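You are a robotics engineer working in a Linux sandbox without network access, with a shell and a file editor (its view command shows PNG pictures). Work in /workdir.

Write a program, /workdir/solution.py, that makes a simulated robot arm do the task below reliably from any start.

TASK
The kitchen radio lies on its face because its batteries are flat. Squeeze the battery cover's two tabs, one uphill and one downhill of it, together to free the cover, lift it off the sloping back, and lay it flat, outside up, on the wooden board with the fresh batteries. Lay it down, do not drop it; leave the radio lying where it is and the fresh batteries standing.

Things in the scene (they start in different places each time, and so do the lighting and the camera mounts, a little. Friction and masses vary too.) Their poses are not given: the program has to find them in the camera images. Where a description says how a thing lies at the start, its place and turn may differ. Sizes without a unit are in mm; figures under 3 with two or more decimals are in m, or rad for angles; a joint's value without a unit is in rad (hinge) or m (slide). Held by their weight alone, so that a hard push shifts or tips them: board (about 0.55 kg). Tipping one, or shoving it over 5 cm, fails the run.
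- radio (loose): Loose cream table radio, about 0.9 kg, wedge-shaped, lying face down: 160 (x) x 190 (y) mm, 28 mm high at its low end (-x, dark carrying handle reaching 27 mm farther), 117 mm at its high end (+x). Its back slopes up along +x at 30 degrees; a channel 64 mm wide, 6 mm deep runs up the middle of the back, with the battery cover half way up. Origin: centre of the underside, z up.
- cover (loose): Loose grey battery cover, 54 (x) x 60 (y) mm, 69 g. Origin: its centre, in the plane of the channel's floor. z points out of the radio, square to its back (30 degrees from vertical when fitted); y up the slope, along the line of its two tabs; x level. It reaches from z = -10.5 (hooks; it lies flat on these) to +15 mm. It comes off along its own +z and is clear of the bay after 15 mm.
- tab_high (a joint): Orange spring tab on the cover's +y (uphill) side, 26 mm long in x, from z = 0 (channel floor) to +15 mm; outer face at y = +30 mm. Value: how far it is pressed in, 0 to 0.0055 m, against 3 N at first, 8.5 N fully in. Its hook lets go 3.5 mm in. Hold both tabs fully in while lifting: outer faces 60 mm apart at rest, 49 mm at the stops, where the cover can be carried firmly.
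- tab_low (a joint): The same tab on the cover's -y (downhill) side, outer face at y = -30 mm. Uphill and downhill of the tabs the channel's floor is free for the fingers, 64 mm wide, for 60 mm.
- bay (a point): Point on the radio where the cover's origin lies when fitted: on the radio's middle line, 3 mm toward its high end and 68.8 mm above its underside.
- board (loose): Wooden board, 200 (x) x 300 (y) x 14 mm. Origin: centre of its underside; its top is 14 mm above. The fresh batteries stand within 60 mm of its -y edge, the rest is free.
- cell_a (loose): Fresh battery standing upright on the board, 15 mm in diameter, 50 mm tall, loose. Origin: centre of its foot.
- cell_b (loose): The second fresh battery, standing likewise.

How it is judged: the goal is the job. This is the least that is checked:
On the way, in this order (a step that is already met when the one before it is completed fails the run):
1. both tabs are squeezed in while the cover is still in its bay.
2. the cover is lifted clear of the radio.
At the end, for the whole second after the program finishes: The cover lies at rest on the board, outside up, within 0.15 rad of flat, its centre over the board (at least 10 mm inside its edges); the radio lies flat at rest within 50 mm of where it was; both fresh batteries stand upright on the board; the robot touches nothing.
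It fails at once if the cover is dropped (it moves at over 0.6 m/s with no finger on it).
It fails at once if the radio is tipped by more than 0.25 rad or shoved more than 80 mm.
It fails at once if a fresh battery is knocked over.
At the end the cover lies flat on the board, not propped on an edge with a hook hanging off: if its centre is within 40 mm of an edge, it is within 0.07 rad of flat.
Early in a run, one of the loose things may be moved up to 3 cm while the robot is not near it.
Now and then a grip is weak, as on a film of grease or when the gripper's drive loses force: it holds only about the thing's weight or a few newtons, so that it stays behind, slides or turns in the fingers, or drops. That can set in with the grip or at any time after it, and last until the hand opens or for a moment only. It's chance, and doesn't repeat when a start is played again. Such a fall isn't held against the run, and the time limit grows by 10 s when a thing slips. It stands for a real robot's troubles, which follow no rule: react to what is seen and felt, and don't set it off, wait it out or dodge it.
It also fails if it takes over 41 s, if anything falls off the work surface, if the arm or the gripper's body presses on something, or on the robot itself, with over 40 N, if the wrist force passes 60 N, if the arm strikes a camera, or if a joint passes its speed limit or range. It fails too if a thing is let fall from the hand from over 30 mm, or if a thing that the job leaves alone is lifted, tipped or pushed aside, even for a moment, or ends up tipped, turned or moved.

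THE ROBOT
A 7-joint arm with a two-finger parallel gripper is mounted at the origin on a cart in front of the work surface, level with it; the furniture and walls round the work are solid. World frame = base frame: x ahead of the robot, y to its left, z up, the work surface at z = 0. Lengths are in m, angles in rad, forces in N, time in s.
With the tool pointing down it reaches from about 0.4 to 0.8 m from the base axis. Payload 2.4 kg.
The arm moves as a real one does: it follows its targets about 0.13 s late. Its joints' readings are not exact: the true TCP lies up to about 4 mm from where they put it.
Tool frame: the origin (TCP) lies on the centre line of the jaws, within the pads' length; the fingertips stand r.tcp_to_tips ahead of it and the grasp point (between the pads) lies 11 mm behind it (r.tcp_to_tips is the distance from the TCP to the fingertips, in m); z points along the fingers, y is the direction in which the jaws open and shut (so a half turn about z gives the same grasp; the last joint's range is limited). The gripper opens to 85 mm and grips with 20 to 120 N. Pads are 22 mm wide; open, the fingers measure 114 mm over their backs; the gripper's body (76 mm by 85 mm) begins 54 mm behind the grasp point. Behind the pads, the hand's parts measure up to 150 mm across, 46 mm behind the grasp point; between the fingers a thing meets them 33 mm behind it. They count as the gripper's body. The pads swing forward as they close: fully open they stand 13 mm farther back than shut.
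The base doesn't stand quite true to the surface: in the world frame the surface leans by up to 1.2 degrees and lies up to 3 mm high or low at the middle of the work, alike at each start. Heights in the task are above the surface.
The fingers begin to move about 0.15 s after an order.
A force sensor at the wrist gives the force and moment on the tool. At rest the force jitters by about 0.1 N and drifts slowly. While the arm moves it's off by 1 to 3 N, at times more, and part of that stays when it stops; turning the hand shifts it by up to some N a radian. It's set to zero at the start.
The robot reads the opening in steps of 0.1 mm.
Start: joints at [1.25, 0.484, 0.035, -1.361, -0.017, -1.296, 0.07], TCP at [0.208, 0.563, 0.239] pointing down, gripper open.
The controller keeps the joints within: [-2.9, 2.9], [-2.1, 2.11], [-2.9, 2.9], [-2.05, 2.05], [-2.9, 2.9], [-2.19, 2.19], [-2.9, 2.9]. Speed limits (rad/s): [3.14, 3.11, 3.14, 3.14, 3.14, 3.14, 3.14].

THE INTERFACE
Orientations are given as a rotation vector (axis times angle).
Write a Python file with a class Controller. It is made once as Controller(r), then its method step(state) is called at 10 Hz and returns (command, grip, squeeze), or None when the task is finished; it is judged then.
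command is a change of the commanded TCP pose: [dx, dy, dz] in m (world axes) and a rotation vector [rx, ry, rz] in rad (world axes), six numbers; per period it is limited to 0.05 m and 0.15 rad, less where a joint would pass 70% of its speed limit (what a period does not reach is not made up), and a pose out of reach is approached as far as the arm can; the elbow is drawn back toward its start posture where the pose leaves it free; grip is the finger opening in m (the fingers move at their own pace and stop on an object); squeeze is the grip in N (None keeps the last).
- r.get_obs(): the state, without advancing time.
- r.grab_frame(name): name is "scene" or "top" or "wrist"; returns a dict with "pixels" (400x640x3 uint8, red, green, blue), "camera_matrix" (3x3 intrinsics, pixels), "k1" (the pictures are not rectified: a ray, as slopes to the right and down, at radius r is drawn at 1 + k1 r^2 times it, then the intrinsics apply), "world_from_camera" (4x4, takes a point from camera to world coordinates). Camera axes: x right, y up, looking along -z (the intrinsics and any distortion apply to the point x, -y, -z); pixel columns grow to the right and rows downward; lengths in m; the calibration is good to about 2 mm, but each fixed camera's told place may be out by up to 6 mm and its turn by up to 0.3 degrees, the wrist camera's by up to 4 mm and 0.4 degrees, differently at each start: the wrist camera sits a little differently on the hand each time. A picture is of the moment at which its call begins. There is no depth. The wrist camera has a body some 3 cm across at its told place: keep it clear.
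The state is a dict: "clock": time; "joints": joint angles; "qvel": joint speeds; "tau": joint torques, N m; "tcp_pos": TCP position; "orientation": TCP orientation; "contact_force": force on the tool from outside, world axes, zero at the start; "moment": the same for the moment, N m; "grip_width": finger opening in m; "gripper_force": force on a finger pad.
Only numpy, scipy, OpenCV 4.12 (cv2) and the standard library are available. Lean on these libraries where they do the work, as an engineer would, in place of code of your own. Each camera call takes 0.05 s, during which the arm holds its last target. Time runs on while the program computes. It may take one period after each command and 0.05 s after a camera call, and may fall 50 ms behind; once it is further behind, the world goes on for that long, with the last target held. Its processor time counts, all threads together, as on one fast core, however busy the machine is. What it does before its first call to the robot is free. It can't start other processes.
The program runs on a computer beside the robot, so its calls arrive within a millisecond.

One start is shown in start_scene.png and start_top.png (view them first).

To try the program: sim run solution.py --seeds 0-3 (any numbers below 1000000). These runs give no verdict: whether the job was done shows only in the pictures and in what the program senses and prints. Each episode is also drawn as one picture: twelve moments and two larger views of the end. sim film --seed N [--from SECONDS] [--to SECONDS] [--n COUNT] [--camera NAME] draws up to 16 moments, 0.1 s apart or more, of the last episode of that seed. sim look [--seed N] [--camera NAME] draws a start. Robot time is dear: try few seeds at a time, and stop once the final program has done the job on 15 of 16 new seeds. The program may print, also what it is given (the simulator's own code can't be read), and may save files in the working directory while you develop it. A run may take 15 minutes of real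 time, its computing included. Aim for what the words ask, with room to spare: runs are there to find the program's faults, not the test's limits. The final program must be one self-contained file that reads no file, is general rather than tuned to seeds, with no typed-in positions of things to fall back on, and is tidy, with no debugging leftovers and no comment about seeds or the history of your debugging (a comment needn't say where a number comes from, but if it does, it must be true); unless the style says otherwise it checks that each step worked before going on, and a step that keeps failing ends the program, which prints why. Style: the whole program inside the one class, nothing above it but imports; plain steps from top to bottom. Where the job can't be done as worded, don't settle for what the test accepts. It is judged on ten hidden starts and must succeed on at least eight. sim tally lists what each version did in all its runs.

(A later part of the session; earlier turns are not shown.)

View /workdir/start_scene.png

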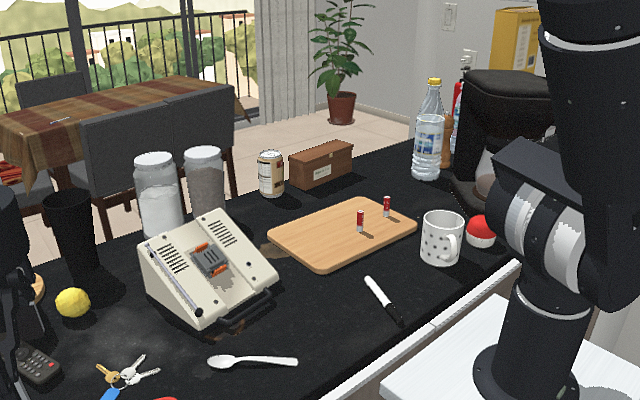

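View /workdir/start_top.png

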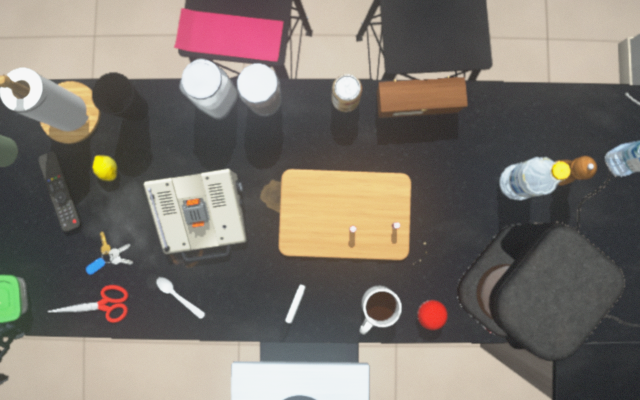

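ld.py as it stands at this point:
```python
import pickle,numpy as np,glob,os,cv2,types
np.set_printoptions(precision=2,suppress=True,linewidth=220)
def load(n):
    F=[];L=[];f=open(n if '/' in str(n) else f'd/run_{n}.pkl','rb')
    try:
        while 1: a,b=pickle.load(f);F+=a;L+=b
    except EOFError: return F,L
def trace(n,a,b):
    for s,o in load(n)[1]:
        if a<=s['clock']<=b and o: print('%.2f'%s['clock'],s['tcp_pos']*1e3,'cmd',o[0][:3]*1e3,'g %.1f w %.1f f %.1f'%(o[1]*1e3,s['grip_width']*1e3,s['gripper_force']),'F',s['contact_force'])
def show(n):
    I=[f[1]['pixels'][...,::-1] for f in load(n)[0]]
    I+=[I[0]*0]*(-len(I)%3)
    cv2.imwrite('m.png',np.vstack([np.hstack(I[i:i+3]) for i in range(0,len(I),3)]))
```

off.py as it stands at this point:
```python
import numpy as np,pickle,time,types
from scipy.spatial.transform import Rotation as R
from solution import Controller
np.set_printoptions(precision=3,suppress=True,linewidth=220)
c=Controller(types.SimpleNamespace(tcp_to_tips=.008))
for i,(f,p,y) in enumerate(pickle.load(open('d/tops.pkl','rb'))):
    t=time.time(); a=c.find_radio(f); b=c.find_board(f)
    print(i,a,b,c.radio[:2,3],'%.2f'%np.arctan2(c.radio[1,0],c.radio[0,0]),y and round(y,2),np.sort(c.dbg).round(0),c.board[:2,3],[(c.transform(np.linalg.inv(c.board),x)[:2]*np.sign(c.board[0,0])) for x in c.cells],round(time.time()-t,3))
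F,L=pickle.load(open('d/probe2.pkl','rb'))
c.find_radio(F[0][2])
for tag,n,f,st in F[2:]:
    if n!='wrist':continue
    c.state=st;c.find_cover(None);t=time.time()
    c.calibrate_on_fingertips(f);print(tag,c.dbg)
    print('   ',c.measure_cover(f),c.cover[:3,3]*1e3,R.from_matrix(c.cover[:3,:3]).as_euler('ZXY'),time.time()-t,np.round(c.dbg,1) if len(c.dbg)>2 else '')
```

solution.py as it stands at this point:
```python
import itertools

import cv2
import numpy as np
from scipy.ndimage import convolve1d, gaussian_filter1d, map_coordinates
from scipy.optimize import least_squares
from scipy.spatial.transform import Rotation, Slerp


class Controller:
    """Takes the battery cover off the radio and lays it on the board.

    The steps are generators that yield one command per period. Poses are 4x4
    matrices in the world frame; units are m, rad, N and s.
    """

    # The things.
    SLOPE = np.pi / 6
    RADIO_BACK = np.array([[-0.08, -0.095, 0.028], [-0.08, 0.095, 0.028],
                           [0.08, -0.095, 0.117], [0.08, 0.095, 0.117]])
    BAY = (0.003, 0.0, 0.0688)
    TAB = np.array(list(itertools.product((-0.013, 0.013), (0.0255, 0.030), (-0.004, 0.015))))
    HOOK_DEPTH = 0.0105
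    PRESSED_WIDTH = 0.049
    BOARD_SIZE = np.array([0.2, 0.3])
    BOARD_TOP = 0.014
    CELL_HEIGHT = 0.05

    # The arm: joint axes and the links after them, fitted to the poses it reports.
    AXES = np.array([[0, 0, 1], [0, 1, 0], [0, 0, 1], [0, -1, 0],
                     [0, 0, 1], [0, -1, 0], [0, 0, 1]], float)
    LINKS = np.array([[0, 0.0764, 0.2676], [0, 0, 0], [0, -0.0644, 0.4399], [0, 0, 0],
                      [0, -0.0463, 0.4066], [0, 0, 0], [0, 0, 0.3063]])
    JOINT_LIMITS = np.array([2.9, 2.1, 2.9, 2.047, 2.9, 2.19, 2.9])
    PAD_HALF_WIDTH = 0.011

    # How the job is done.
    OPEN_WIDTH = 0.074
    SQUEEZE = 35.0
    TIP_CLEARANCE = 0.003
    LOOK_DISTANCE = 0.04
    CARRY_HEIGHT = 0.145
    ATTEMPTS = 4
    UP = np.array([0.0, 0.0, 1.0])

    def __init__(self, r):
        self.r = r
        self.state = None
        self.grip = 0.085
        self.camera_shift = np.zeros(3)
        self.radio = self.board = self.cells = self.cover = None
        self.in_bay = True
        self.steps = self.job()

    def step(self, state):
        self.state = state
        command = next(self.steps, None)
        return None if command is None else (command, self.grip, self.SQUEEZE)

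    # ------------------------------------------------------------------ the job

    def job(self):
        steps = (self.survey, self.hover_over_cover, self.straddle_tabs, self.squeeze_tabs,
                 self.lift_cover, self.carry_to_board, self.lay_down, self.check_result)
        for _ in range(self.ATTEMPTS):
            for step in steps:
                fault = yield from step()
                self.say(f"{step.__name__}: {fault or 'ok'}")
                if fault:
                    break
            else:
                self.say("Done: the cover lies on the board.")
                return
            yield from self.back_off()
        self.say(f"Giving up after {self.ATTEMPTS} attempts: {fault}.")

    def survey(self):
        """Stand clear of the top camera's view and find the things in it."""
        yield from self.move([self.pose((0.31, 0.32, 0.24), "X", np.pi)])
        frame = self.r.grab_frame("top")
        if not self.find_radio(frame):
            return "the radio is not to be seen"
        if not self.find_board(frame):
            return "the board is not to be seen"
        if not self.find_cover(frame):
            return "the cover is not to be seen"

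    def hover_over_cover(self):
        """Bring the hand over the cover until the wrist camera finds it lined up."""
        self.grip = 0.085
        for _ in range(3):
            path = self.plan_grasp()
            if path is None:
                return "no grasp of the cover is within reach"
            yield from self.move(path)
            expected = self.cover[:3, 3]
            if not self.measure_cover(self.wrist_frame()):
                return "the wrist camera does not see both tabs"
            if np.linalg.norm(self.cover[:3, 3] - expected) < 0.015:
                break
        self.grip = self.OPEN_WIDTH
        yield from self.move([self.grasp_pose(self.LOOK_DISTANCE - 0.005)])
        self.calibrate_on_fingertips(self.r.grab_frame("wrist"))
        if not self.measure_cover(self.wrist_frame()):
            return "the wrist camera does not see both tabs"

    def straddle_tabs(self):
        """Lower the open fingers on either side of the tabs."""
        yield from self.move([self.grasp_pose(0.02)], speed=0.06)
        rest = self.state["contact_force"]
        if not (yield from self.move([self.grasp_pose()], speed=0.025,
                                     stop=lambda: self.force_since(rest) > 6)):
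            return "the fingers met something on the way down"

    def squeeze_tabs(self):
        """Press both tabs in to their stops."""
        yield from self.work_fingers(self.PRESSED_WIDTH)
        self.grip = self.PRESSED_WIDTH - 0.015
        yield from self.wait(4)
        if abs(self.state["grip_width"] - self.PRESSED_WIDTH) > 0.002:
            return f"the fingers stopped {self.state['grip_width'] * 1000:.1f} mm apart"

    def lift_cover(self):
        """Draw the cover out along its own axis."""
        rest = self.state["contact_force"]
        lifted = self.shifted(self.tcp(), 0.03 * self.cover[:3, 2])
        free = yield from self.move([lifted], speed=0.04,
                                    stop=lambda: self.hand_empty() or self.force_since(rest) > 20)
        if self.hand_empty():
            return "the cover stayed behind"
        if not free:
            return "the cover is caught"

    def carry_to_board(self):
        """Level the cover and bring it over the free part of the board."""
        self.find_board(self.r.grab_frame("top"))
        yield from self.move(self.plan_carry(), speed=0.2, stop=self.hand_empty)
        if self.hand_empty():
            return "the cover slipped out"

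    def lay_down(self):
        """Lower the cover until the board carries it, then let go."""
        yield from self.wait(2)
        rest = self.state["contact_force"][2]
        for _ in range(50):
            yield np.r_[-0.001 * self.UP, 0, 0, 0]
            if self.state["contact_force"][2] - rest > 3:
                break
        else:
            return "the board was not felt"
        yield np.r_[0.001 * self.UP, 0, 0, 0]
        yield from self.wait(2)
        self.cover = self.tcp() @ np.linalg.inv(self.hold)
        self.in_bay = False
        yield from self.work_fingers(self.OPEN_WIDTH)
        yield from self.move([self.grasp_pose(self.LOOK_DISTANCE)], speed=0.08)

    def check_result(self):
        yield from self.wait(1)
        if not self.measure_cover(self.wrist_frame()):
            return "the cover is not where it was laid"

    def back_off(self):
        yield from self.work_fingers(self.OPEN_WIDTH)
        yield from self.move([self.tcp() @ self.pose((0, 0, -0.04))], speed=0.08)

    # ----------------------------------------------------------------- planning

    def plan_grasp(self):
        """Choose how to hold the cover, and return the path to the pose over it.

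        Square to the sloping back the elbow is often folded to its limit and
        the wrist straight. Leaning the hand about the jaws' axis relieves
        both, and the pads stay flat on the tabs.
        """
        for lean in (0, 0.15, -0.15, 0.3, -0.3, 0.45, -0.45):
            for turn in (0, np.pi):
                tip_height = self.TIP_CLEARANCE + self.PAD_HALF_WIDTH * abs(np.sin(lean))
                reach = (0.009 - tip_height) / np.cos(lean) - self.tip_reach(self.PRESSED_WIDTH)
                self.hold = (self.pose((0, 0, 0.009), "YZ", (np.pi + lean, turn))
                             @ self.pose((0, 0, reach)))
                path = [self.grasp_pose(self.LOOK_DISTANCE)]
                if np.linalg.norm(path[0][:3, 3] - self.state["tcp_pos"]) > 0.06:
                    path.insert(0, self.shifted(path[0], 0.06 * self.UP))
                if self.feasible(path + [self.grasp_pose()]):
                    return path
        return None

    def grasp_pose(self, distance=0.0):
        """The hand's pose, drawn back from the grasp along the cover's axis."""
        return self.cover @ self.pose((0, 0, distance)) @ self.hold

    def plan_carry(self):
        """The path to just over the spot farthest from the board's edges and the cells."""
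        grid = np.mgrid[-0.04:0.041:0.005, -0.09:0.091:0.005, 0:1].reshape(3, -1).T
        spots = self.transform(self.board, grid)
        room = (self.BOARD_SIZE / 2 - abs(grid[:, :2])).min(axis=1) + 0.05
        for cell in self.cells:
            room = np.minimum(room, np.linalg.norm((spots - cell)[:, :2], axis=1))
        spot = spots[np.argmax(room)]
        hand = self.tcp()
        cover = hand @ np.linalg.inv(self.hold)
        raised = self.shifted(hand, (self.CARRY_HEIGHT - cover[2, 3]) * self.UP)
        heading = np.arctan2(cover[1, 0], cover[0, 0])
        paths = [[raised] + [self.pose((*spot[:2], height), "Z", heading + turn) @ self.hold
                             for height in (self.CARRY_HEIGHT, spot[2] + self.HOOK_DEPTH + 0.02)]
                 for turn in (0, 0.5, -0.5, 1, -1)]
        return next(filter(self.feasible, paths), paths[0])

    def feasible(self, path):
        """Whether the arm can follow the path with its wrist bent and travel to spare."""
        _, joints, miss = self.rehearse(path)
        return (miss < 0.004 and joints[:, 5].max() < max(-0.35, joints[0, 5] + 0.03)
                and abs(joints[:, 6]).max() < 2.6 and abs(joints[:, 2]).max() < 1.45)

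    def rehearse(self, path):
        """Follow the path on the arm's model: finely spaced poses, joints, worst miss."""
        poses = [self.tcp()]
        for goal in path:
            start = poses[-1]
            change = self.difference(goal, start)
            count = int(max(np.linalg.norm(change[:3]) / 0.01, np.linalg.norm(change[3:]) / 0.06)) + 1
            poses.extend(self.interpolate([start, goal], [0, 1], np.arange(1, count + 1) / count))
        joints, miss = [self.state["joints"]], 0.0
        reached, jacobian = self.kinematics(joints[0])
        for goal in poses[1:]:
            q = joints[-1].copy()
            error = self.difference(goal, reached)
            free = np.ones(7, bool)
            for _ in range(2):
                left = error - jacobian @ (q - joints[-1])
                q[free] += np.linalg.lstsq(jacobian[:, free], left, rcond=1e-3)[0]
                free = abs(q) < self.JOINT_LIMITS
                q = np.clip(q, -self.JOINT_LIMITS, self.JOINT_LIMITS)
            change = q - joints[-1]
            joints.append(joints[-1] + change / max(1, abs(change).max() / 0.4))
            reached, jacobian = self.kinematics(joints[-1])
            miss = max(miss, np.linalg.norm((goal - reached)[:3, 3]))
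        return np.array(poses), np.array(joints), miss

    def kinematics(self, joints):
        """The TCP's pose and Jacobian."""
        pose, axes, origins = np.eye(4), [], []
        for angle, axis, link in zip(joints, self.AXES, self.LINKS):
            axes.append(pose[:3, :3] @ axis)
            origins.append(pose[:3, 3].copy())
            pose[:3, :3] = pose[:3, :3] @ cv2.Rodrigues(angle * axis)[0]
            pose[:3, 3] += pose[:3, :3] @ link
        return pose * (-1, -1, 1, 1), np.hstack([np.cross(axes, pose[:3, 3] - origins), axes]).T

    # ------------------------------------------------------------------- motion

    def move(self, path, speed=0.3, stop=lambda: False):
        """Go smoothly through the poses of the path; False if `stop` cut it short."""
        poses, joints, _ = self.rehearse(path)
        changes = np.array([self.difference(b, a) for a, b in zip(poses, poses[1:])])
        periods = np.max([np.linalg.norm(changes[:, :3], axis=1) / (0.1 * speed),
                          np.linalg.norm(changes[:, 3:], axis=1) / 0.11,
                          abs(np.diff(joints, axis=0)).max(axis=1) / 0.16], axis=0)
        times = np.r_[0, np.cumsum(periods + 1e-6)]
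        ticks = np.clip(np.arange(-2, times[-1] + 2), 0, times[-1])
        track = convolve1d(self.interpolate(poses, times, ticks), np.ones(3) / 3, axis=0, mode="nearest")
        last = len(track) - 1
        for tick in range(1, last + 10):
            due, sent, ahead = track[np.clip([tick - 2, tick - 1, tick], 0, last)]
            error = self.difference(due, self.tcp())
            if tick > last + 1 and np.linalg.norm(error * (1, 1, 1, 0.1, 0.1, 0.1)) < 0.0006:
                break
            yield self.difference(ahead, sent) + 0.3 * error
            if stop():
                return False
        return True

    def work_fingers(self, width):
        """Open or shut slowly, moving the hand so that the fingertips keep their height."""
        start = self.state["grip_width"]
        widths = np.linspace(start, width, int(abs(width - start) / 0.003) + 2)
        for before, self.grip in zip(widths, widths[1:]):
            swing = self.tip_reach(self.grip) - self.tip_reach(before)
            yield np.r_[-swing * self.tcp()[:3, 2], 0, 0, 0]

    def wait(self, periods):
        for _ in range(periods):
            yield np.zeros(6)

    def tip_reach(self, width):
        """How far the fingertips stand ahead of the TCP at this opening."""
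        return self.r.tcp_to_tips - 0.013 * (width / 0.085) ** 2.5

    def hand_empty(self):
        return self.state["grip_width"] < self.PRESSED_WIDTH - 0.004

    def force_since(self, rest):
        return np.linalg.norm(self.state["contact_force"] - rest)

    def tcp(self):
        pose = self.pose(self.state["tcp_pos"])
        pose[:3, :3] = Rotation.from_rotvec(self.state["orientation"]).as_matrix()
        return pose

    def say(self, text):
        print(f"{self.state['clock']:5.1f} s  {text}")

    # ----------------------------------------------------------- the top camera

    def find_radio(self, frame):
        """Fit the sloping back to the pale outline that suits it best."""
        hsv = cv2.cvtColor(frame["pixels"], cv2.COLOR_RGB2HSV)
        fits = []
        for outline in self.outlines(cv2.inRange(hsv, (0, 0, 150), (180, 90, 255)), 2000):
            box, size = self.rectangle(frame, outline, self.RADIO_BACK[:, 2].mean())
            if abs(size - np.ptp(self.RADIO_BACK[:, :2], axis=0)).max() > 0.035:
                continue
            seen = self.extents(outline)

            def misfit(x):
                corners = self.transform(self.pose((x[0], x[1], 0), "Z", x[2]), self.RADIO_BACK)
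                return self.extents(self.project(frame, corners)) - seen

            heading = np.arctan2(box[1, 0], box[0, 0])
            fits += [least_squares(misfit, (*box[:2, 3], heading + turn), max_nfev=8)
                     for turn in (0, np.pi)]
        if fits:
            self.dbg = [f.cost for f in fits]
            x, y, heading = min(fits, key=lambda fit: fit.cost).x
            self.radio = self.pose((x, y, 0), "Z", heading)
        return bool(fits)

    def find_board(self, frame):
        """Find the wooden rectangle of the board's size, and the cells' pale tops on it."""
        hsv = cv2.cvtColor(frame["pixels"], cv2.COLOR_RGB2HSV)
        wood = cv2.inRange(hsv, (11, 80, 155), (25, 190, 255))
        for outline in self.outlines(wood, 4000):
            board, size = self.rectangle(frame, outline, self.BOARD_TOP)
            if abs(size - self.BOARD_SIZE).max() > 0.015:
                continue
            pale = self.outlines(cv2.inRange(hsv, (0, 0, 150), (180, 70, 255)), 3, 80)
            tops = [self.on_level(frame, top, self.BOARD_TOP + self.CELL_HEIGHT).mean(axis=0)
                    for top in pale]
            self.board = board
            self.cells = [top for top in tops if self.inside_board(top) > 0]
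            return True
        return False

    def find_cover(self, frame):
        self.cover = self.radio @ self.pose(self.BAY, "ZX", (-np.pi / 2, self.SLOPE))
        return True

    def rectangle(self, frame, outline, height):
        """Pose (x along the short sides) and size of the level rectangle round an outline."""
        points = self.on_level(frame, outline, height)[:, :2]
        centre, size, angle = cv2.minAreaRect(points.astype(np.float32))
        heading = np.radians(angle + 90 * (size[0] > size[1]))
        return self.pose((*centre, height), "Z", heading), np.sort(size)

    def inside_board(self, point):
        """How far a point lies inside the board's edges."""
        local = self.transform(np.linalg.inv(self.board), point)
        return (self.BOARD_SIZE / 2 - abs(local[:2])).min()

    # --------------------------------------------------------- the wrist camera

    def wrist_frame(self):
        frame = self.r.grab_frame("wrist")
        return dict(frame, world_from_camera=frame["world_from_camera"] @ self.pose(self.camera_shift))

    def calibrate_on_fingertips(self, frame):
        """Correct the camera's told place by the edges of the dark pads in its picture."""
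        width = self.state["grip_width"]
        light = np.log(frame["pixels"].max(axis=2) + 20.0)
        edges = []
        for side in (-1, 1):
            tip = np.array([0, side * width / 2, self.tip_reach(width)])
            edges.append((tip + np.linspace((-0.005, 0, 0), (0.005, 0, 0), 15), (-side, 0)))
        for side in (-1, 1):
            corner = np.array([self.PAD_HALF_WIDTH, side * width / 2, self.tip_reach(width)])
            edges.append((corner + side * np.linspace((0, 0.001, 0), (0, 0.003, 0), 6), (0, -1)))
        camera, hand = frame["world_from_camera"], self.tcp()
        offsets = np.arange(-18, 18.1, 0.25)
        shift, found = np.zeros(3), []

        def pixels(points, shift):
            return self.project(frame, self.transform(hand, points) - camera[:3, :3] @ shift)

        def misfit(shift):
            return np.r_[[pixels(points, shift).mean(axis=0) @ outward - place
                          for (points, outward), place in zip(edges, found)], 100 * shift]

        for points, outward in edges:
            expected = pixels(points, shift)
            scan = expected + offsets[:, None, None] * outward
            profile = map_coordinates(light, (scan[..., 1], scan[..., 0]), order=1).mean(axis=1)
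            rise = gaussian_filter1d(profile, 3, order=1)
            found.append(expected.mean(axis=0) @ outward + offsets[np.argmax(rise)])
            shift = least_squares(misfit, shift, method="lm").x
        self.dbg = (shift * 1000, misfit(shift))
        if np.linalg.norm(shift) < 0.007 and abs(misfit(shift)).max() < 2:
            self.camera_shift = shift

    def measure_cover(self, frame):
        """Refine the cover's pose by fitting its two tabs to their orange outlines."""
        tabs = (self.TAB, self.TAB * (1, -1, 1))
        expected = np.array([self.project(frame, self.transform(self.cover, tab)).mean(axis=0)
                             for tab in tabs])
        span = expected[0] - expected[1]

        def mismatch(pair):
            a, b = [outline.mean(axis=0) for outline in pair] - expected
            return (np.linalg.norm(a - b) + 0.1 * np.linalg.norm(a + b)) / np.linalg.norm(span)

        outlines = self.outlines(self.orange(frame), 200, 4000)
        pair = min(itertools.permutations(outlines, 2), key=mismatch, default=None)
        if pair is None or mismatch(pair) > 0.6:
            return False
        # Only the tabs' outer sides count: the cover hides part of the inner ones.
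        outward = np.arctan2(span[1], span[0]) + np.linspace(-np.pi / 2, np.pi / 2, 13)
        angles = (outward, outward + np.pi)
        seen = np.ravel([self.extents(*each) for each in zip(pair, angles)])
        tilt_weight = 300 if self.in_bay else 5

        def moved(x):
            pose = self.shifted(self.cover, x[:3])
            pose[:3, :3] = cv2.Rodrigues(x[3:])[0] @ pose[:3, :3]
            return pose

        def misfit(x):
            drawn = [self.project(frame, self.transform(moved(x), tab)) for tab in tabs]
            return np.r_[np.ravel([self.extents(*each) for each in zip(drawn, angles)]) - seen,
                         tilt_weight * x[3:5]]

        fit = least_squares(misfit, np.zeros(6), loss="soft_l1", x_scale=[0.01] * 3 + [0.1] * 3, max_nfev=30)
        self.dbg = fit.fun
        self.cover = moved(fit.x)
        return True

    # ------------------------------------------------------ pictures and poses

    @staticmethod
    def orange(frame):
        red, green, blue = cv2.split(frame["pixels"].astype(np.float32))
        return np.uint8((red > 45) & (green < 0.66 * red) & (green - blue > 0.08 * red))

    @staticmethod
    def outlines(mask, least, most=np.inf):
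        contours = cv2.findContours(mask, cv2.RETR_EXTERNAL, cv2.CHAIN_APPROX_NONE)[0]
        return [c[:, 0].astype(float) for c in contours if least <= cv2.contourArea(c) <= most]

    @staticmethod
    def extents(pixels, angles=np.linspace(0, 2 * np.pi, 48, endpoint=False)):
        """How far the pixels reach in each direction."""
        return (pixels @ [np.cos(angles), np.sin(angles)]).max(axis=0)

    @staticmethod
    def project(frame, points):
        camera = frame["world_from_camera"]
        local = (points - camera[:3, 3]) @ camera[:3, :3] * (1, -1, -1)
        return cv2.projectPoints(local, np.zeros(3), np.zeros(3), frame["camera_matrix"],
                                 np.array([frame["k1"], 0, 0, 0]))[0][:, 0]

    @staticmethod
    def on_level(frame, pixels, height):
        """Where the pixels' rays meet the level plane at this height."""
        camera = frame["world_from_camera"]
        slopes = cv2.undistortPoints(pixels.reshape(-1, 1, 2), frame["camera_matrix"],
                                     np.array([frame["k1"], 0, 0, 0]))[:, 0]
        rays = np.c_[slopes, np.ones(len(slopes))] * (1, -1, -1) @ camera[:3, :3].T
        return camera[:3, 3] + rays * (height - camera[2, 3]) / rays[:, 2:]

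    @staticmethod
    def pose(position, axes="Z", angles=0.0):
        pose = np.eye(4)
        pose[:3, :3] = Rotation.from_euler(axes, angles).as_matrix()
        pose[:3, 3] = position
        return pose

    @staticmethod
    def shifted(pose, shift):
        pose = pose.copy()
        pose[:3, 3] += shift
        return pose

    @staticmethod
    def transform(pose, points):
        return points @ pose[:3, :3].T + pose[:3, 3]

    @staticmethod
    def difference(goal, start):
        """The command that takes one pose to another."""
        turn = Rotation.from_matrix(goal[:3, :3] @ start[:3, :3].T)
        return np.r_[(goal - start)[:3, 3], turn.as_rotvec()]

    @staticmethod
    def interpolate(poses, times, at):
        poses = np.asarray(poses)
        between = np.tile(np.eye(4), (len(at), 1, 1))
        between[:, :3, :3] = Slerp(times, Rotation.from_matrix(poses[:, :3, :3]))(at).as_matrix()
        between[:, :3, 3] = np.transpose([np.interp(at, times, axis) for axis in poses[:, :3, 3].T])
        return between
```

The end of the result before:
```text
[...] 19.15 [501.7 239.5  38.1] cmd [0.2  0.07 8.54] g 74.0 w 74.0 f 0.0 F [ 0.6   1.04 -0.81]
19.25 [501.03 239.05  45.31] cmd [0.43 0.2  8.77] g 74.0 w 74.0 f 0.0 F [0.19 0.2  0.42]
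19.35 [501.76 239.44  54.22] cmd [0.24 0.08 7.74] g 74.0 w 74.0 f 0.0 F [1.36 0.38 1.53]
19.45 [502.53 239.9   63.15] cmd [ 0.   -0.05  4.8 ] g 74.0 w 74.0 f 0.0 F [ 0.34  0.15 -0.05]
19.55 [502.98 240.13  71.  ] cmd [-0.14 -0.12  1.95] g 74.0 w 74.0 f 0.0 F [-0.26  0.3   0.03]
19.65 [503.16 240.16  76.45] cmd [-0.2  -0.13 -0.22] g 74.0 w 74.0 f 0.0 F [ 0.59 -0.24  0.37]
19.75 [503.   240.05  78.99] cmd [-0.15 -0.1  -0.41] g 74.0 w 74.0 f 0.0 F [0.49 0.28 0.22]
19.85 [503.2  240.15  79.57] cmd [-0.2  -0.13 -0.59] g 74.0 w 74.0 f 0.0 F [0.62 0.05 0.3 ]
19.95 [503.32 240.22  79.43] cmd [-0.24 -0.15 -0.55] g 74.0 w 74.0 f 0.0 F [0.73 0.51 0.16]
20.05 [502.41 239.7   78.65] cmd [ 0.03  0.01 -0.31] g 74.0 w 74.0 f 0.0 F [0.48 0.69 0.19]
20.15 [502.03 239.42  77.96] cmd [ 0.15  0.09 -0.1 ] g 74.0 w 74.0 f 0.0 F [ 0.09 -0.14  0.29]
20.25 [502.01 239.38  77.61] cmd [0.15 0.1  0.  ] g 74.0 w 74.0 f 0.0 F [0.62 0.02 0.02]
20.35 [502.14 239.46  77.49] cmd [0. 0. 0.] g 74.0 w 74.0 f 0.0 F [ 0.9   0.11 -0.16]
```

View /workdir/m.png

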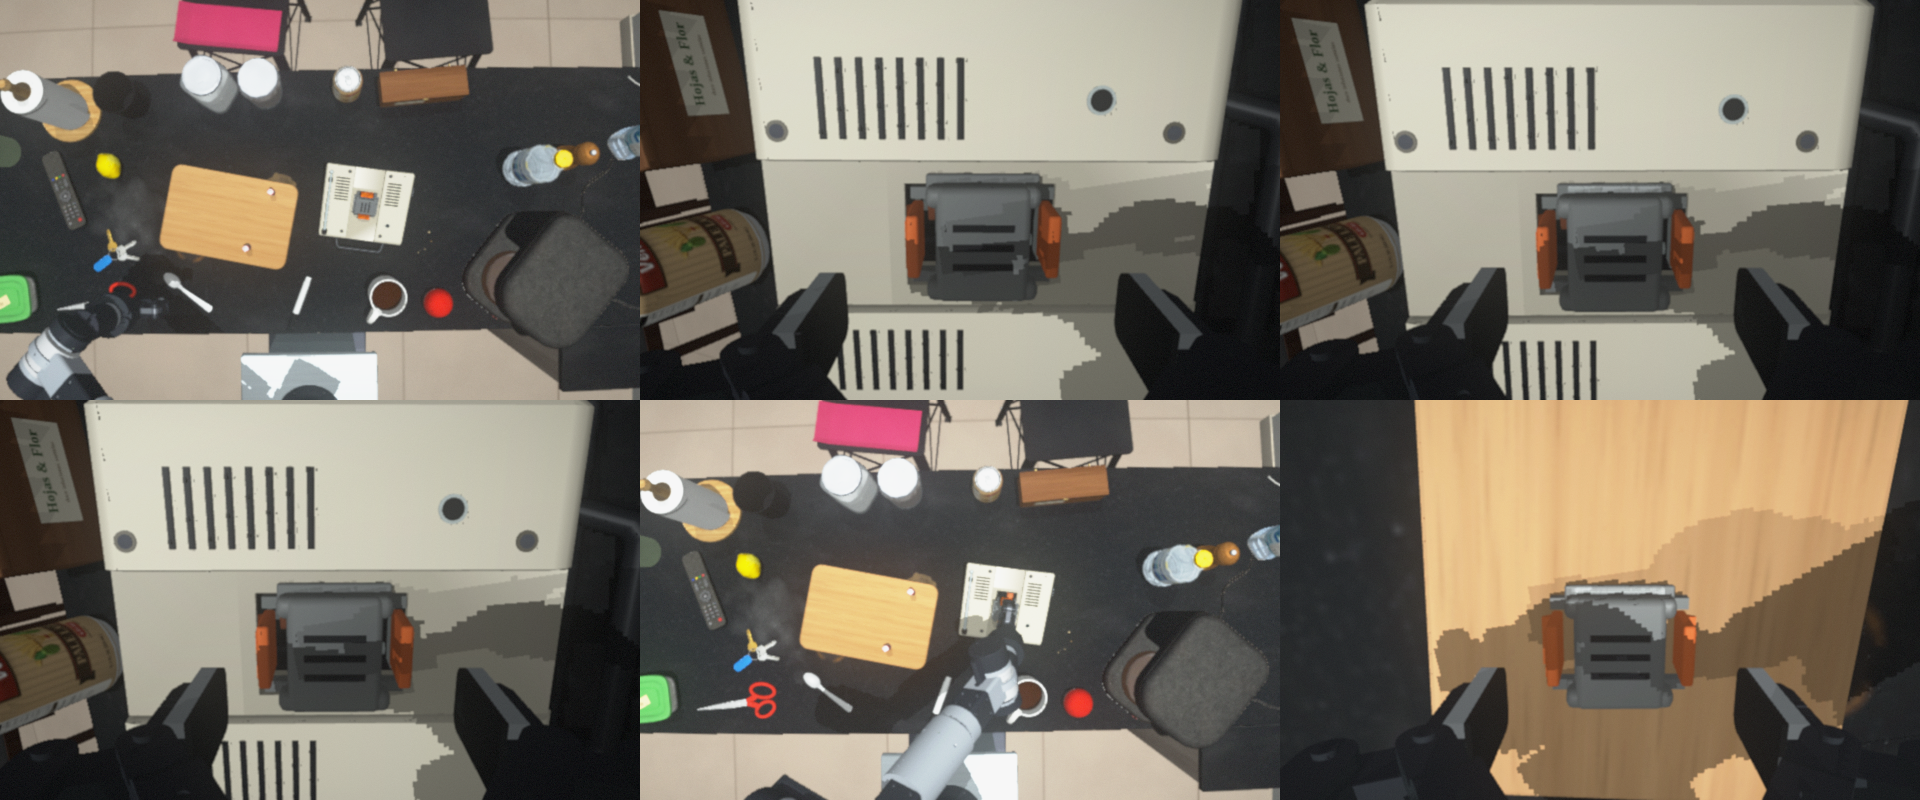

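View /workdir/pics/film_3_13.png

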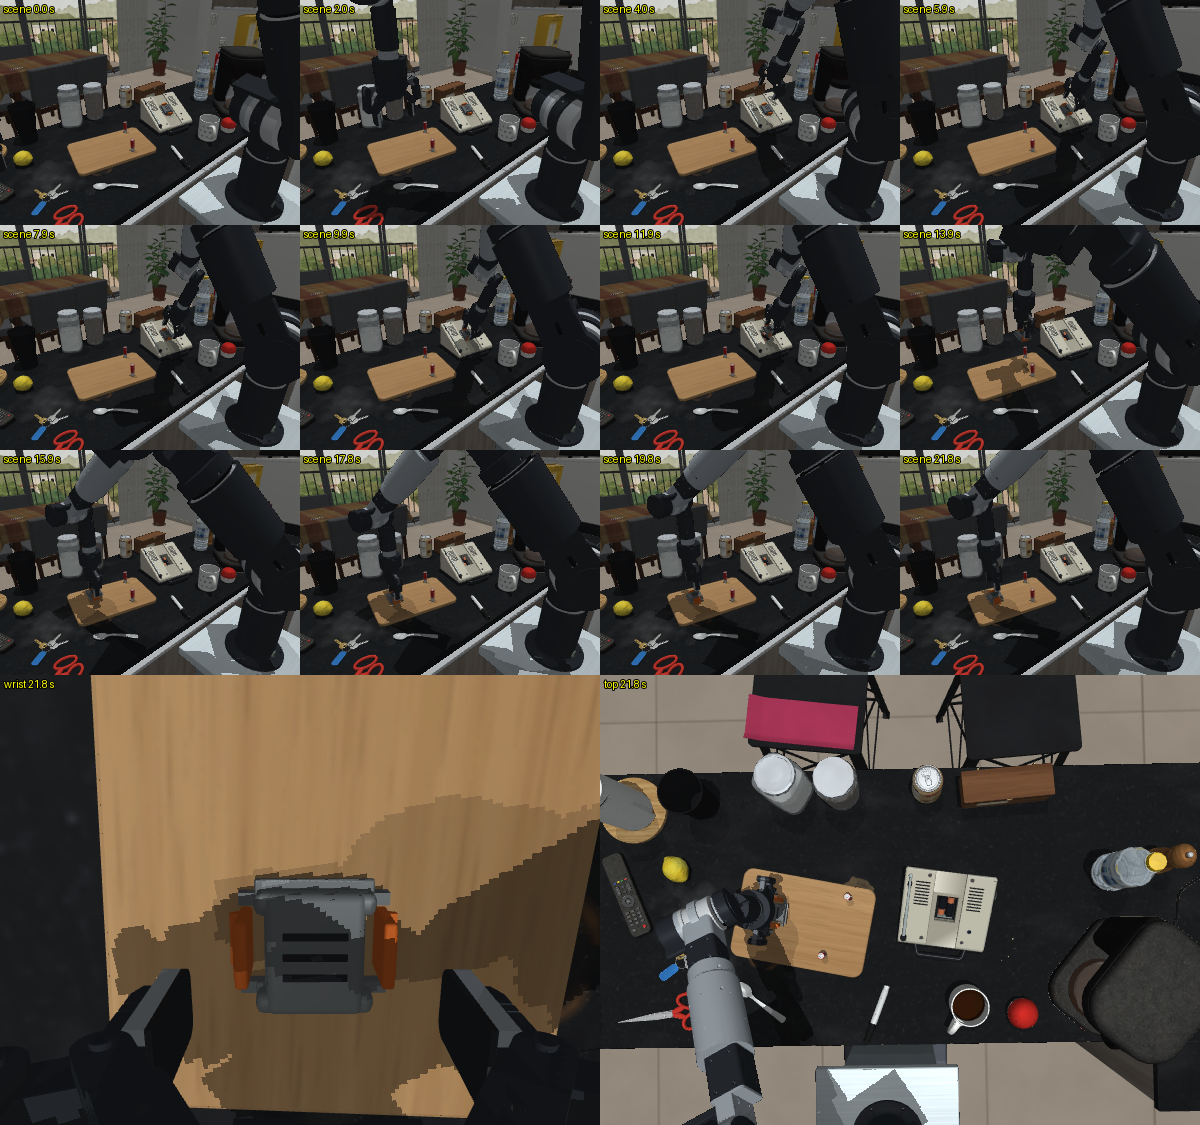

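```bash
cd /workdir; cat > ed.py <<'E'
import re
def setdef(name,text):
    s=open('solution.py').read()
    m=re.search(r'    def %s\(.*?(?=\n    (def |@|# ---)|\Z)'%name,s,re.S); assert m,name
    open('solution.py','w').write(s[:m.start()]+text.strip('\n')+'\n'+s[m.end():])
def sub(a,b):
    s=open('solution.py').read(); assert s.count(a)==1,(a,s.count(a)); open('solution.py','w').write(s.replace(a,b))
E
cat > e1.py <<'E'
from ed import *
setdef('job','''
    def job(self):
        steps = (self.survey, self.hover_over_cover, self.straddle_tabs, self.squeeze_tabs,
                 self.lift_cover, self.carry_to_board, self.lay_down, self.check_result)
        for _ in range(self.ATTEMPTS):
            for step in steps:
                fault = yield from step()
                self.say(f"{step.__name__}: {fault or 'ok'}")
                if fault:
                    break
            else:
                self.say("Done: the cover lies on the board.")
                return
            yield from self.back_off()
        self.say(f"Giving up after {self.ATTEMPTS} attempts: {fault}.")
''')
sub('''        yield from self.move([self.pose((0.31''','''        if self.cover is not None and self.measure_cover(self.wrist_frame()):
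            return None
        yield from self.move([self.pose((0.31''')
sub('''            due, sent, ahead = track[np.clip([tick - 2, tick - 1, tick], 0, last)]
            error = self.difference(due, self.tcp())
            if tick > last + 1 and np.linalg.norm(error * (1, 1, 1, 0.1, 0.1, 0.1)) < 0.0006:
''','''            # The arm is due halfway between the two poses sent before the last one.
            older, old, sent, ahead = track[np.clip(np.arange(tick - 3, tick + 1), 0, last)]
            error = (self.difference(older, self.tcp()) + self.difference(old, self.tcp())) / 2
            if tick > last + 1 and np.linalg.norm(error * (1, 1, 1, 0.1, 0.1, 0.1)) < tolerance:
''')
sub("speed=0.3, stop=","speed=0.3, tolerance=0.002, stop=")
sub("speed=0.025,\n","speed=0.025, tolerance=0.0007,\n")
sub("abs(self.state[\"grip_width\"] - self.PRESSED_WIDTH) > 0.002","self.hand_empty() or self.state[\"grip_width\"] > self.PRESSED_WIDTH + 0.001")
sub("            self.dbg = [f.cost for f in fits]\n","")
sub("        if fits:\n","        fits = [fit for fit in fits if np.std(fit.fun) < 3.5]\n        if fits:\n")
setdef('find_cover','''
    def find_cover(self, frame):
        """Find two orange tabs with grey between them: in the bay, or wherever they fell."""
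        bay = self.radio @ self.pose(self.BAY, "ZX", (-np.pi / 2, self.SLOPE))
        hsv = cv2.cvtColor(cv2.blur(frame["pixels"], (7, 7)), cv2.COLOR_RGB2HSV)
        tabs = [outline.mean(axis=0) for outline in self.outlines(self.orange(frame), 2, 120)]
        found = []
        for pair in map(np.array, itertools.combinations(tabs, 2)):
            middle = pair.mean(axis=0)
            _, saturation, value = hsv[int(middle[1]), int(middle[0])]
            if np.linalg.norm(pair[0] - pair[1]) > 30 or saturation > 60 or not 60 < value < 180:
                continue
            origin, normal = self.support(frame, middle, bay)
            ends = self.on_plane(frame, pair, origin + 0.01 * normal, normal)
            line = ends[0] - ends[1]
            cover = self.pose(ends.mean(axis=0) - 0.01 * normal)
            cover[:3, :3] = Rotation.align_vectors([normal, line], [self.UP, (0, 1, 0)])[0].as_matrix()
            found.append((abs(np.linalg.norm(line) - 0.055), cover))
        error, cover = min(found, key=lambda each: each[0], default=(np.inf, None))
        if error > 0.01:
            return False
        self.in_bay = np.linalg.norm((cover - bay)[:3, 3]) < 0.012
        self.cover = bay if self.in_bay else cover
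        return True

    def support(self, frame, pixel, bay):
        """A point and the normal of the plane in which a cover seen at this pixel rests."""
        on_back = self.on_plane(frame, pixel, bay[:3, 3], bay[:3, 2])[0]
        if np.all(abs(self.transform(np.linalg.inv(self.radio), on_back)[:2]) < self.RADIO_BACK[3, :2]):
            return bay[:3, 3], bay[:3, 2]
        on_board = self.inside_board(self.on_level(frame, pixel, self.BOARD_TOP)[0]) > 0
        return (self.HOOK_DEPTH + on_board * self.BOARD_TOP) * self.UP, self.UP
''')
sub('''    @staticmethod
    def on_level(frame, pixels, height):
        """Where the pixels' rays meet the level plane at this height."""
''','''    def on_level(self, frame, pixels, height):
        return self.on_plane(frame, pixels, height * self.UP, self.UP)

    @staticmethod
    def on_plane(frame, pixels, point, normal):
        """Where the pixels' rays meet a plane."""
''')
sub("rays * (height - camera[2, 3]) / rays[:, 2:]","rays * ((point - camera[:3, 3]) @ normal) / (rays @ normal)[:, None]")
E
python3 e1.py
cat > off2.py <<'E'
from ld import *
from solution import Controller
c=Controller(types.SimpleNamespace(tcp_to_tips=.008))
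print([(i,int(c.find_radio(f)),int(c.find_board(f)),int(c.find_cover(f)),int(c.in_bay)) for i,(f,p,y) in enumerate(pickle.load(open('d/tops.pkl','rb')))])
E
python3 off2.py
cat > touch.txt <<'E'
    def straddle_tabs(s):
        f=yield from super().straddle_tabs()
        if f: return f
        yield from s.wait(3)
        n=s.cover[:3,2]; p=s.state['tcp_pos']; F=s.state['contact_force']
        for i in range(30):
            yield np.r_[-.0006*n,0,0,0]
            if (s.state['contact_force']-F)@n>2: break
        T=np.linalg.inv(s.cover)@s.tcp()
        print('TOUCH model tip height mm',min(s.transform(T,np.array([x,0,s.tip_reach(s.state['grip_width'])]))[2] for x in (-.011,.011))*1e3,(s.state['contact_force']-F)@n,'cover',s.cover[:3,3]*1e3)
        yield from s.move([s.grasp_pose()],speed=.03,tolerance=.0007)
E
cat solution.py wrap.txt touch.txt > dev.py; sim run dev.py --seeds 25-27
```

```text
[(0, 1, 1, 1, 1), (1, 1, 1, 1, 1), (2, 1, 1, 1, 1), (3, 1, 1, 1, 1), (4, 1, 1, 1, 1), (5, 1, 1, 1, 1), (6, 1, 1, 1, 1), (7, 1, 1, 1, 1), (8, 1, 1, 1, 1), (9, 1, 1, 1, 1), (10, 1, 1, 1, 1), (11, 1, 1, 1, 1), (12, 1, 1, 1, 1), (13, 1, 1, 1, 1), (14, 1, 1, 1, 1), (15, 1, 1, 1, 1), (16, 1, 1, 1, 1), (17, 1, 1, 1, 1), (18, 1, 1, 1, 1), (19, 1, 1, 1, 1), (20, 1, 1, 1, 1), (21, 1, 1, 1, 1), (22, 1, 1, 1, 1), (23, 1, 1, 1, 1), (24, 1, 1, 1, 1), (25, 1, 1, 1, 1), (26, 1, 1, 1, 1), (27, 1, 1, 1, 1), (28, 1, 1, 1, 1), (29, 1, 1, 1, 1), (30, 1, 1, 1, 1), (31, 1, 1, 1, 1), (32, 1, 1, 1, 1), (33, 1, 1, 1, 1), (34, 1, 1, 1, 1), (35, 1, 1, 1, 1), (36, 1, 1, 1, 1), (37, 1, 1, 1, 1), (38, 1, 1, 1, 1), (39, 1, 1, 1, 1)]
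seed 25: ran (20.47 s, 0.07 s of it while the program computed)
  peaks (forces smoothed over 0.04 s; joint_speed as a share of its limit): {'wrist_N': 10.28, 'joint_speed': 0.48}
  printed:
      1.9 s  survey: ok                       w 85.0 F [-0.54 -0.52  0.93] q [ 1.12  0.22 -0.28 -1.75  0.06 -1.18  0.82]
    d/run_454824.pkl
      5.4 s  hover_over_cover: ok             w 74.0 F [ 0.48  0.05 -0.35] q [ 1.05  0.59 -0.93 -2.02  1.47 -0.52  0.67]
    TOUCH model tip height mm 3.531436370402123 6.417594875765689 cover [510.93 168.45  69.48]
      9.7 s  straddle_tabs: ok                w 74.0 F [-0.52  0.14  0.19] q [ 0.92  0.66 -0.84 -2.01  1.61 -0.53  0.49]
     11.0 s  squeeze_tabs: ok                 w 47.3 F [-0.72  0.34  4.14] q [ 0.94  0.65 -0.86 -2.02  1.6  -0.54  0.51]
     12.2 s  lift_cover: ok                   w 47.2 F [-0.33  0.48 -0.42] q [ 1.04  0.61 -0.94 -2.03  1.5  -0.54  0.62]
     14.9 s  carry_to_board: ok               w 47.2 F [-0.12  0.45 -0.22] q [ 0.01  0.77 -0.49 -1.55  0.71 -1.1   0.89]
     19.0 s  lay_down: ok                     w 74.0 F [0.09 0.27 0.25] q [-0.29  0.59 -0.03 -1.65  0.37 -1.    1.13]
     19.1 s  check_result: ok                 w 74.0 F [-0.59  0.02  0.52] q [-0.29  0.59 -0.02 -1.65  0.37 -1.01  1.14]
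     19.1 s  Done: the cover lies on the board. w 74.0 F [-0.59  0.02  0.52] q [-0.29  0.59 -0.02 -1.65  0.37 -1.01  1.14]
    shift [ 2.77  4.34 -2.4 ] hold z [-0.3   0.   -0.96] [ 0.96  0.   -0.3 ]
seed 26: ran (20.38 s, 0.08 s of it while the program computed)
  peaks (forces smoothed over 0.04 s; joint_speed as a share of its limit): {'wrist_N': 20.05, 'joint_speed': 0.25}
  printed:
      1.9 s  survey: ok                       w 85.0 F [-0.53 -0.09 -0.42] q [ 1.12  0.22 -0.28 -1.75  0.06 -1.18  0.82]
    d/run_451930.pkl
      5.2 s  hover_over_cover: ok             w 74.0 F [ 0.45  0.09 -0.52] q [ 1.05  0.53 -0.46 -2.03 -0.74 -0.45 -0.29]
    TOUCH model tip height mm 4.715506547676089 6.829302502462579 cover [539.65 192.71  68.05]
      9.3 s  straddle_tabs: ok                w 74.0 F [-0.06 -0.06 -0.43] q [ 1.12  0.71 -0.58 -1.95 -0.52 -0.34 -0.44]
     10.6 s  squeeze_tabs: ok                 w 47.4 F [-0.68  0.78  3.93] q [ 1.15  0.71 -0.61 -1.95 -0.46 -0.35 -0.49]
     11.8 s  lift_cover: ok                   w 47.3 F [ 0.2   0.01 -1.08] q [ 1.2   0.65 -0.65 -1.96 -0.43 -0.39 -0.53]
     14.7 s  carry_to_board: ok               w 47.3 F [ 0.43 -0.12 -0.7 ] q [ 0.35  0.59 -0.38 -1.91 -0.15 -0.65 -1.54]
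     18.9 s  lay_down: ok                     w 74.0 F [-0.01  0.1   0.12] q [ 0.35  0.55 -0.38 -1.9  -0.16 -0.7  -1.55]
     19.0 s  check_result: ok                 w 74.0 F [ 0.16  0.22 -0.27] q [ 0.35  0.55 -0.38 -1.9  -0.16 -0.7  -1.55]
     19.0 s  Done: the cover lies on the board. w 74.0 F [ 0.16  0.22 -0.27] q [ 0.35  0.55 -0.38 -1.9  -0.16 -0.7  -1.55]
    shift [ 1.01  5.54 -3.27] hold z [ 0.3   0.   -0.96] [-0.96  0.   -0.3 ]
seed 27: ran (21.26 s, 0.06 s of it while the program computed)
  peaks (forces smoothed over 0.04 s; joint_speed as a share of its limit): {'wrist_N': 19.0, 'joint_speed': 0.26}
  printed:
      1.9 s  survey: ok                       w 85.0 F [-0.06  0.19  0.06] q [ 1.12  0.22 -0.28 -1.75  0.06 -1.18  0.82]
    d/run_461285.pkl
      5.5 s  hover_over_cover: ok             w 74.0 F [-0.76  0.39 -0.53] q [-0.06  0.48 -0.41 -1.89  1.02 -0.56  0.43]
    TOUCH model tip height mm 3.7667956621766545 8.057650969075576 cover [ 570.04 -150.32   68.43]
      9.7 s  straddle_tabs: ok                w 74.0 F [-0.1   0.3   0.06] q [-0.17  0.52 -0.26 -1.88  1.02 -0.48  0.41]
     11.0 s  squeeze_tabs: ok                 w 47.4 F [-4.13  0.13  5.05] q [-0.18  0.51 -0.25 -1.89  0.99 -0.48  0.43]
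     12.2 s  lift_cover: ok                   w 47.3 F [-0.57  0.12 -0.59] q [-0.15  0.45 -0.29 -1.91  0.94 -0.51  0.49]
     15.9 s  carry_to_board: ok               w 47.3 F [-0.92  0.64 -0.86] q [ 0.65  0.64 -0.18 -1.65  0.32 -0.8   1.97]
     19.8 s  lay_down: ok                     w 74.0 F [-0.38  0.31  0.13] q [ 0.54  0.57 -0.02 -1.67  0.18 -0.82  2.08]
     19.9 s  check_result: ok                 w 74.0 F [-0.74  0.3  -0.12] q [ 0.54  0.57 -0.02 -1.67  0.18 -0.82  2.08]
     19.9 s  Done: the cover lies on the board. w 74.0 F [-0.74  0.3  -0.12] q [ 0.54  0.57 -0.02 -1.67  0.18 -0.82  2.08]
    shift [-2.14  2.09 -0.72] hold z [-0.15  0.   -0.99] [ 0.99  0.   -0.15]
seed 25 drawn, picture: /workdir/pics/film_6_25.png
seed 26 drawn, picture: /workdir/pics/film_6_26.png
seed 27 drawn, picture: /workdir/pics/film_6_27.png
3 run
```

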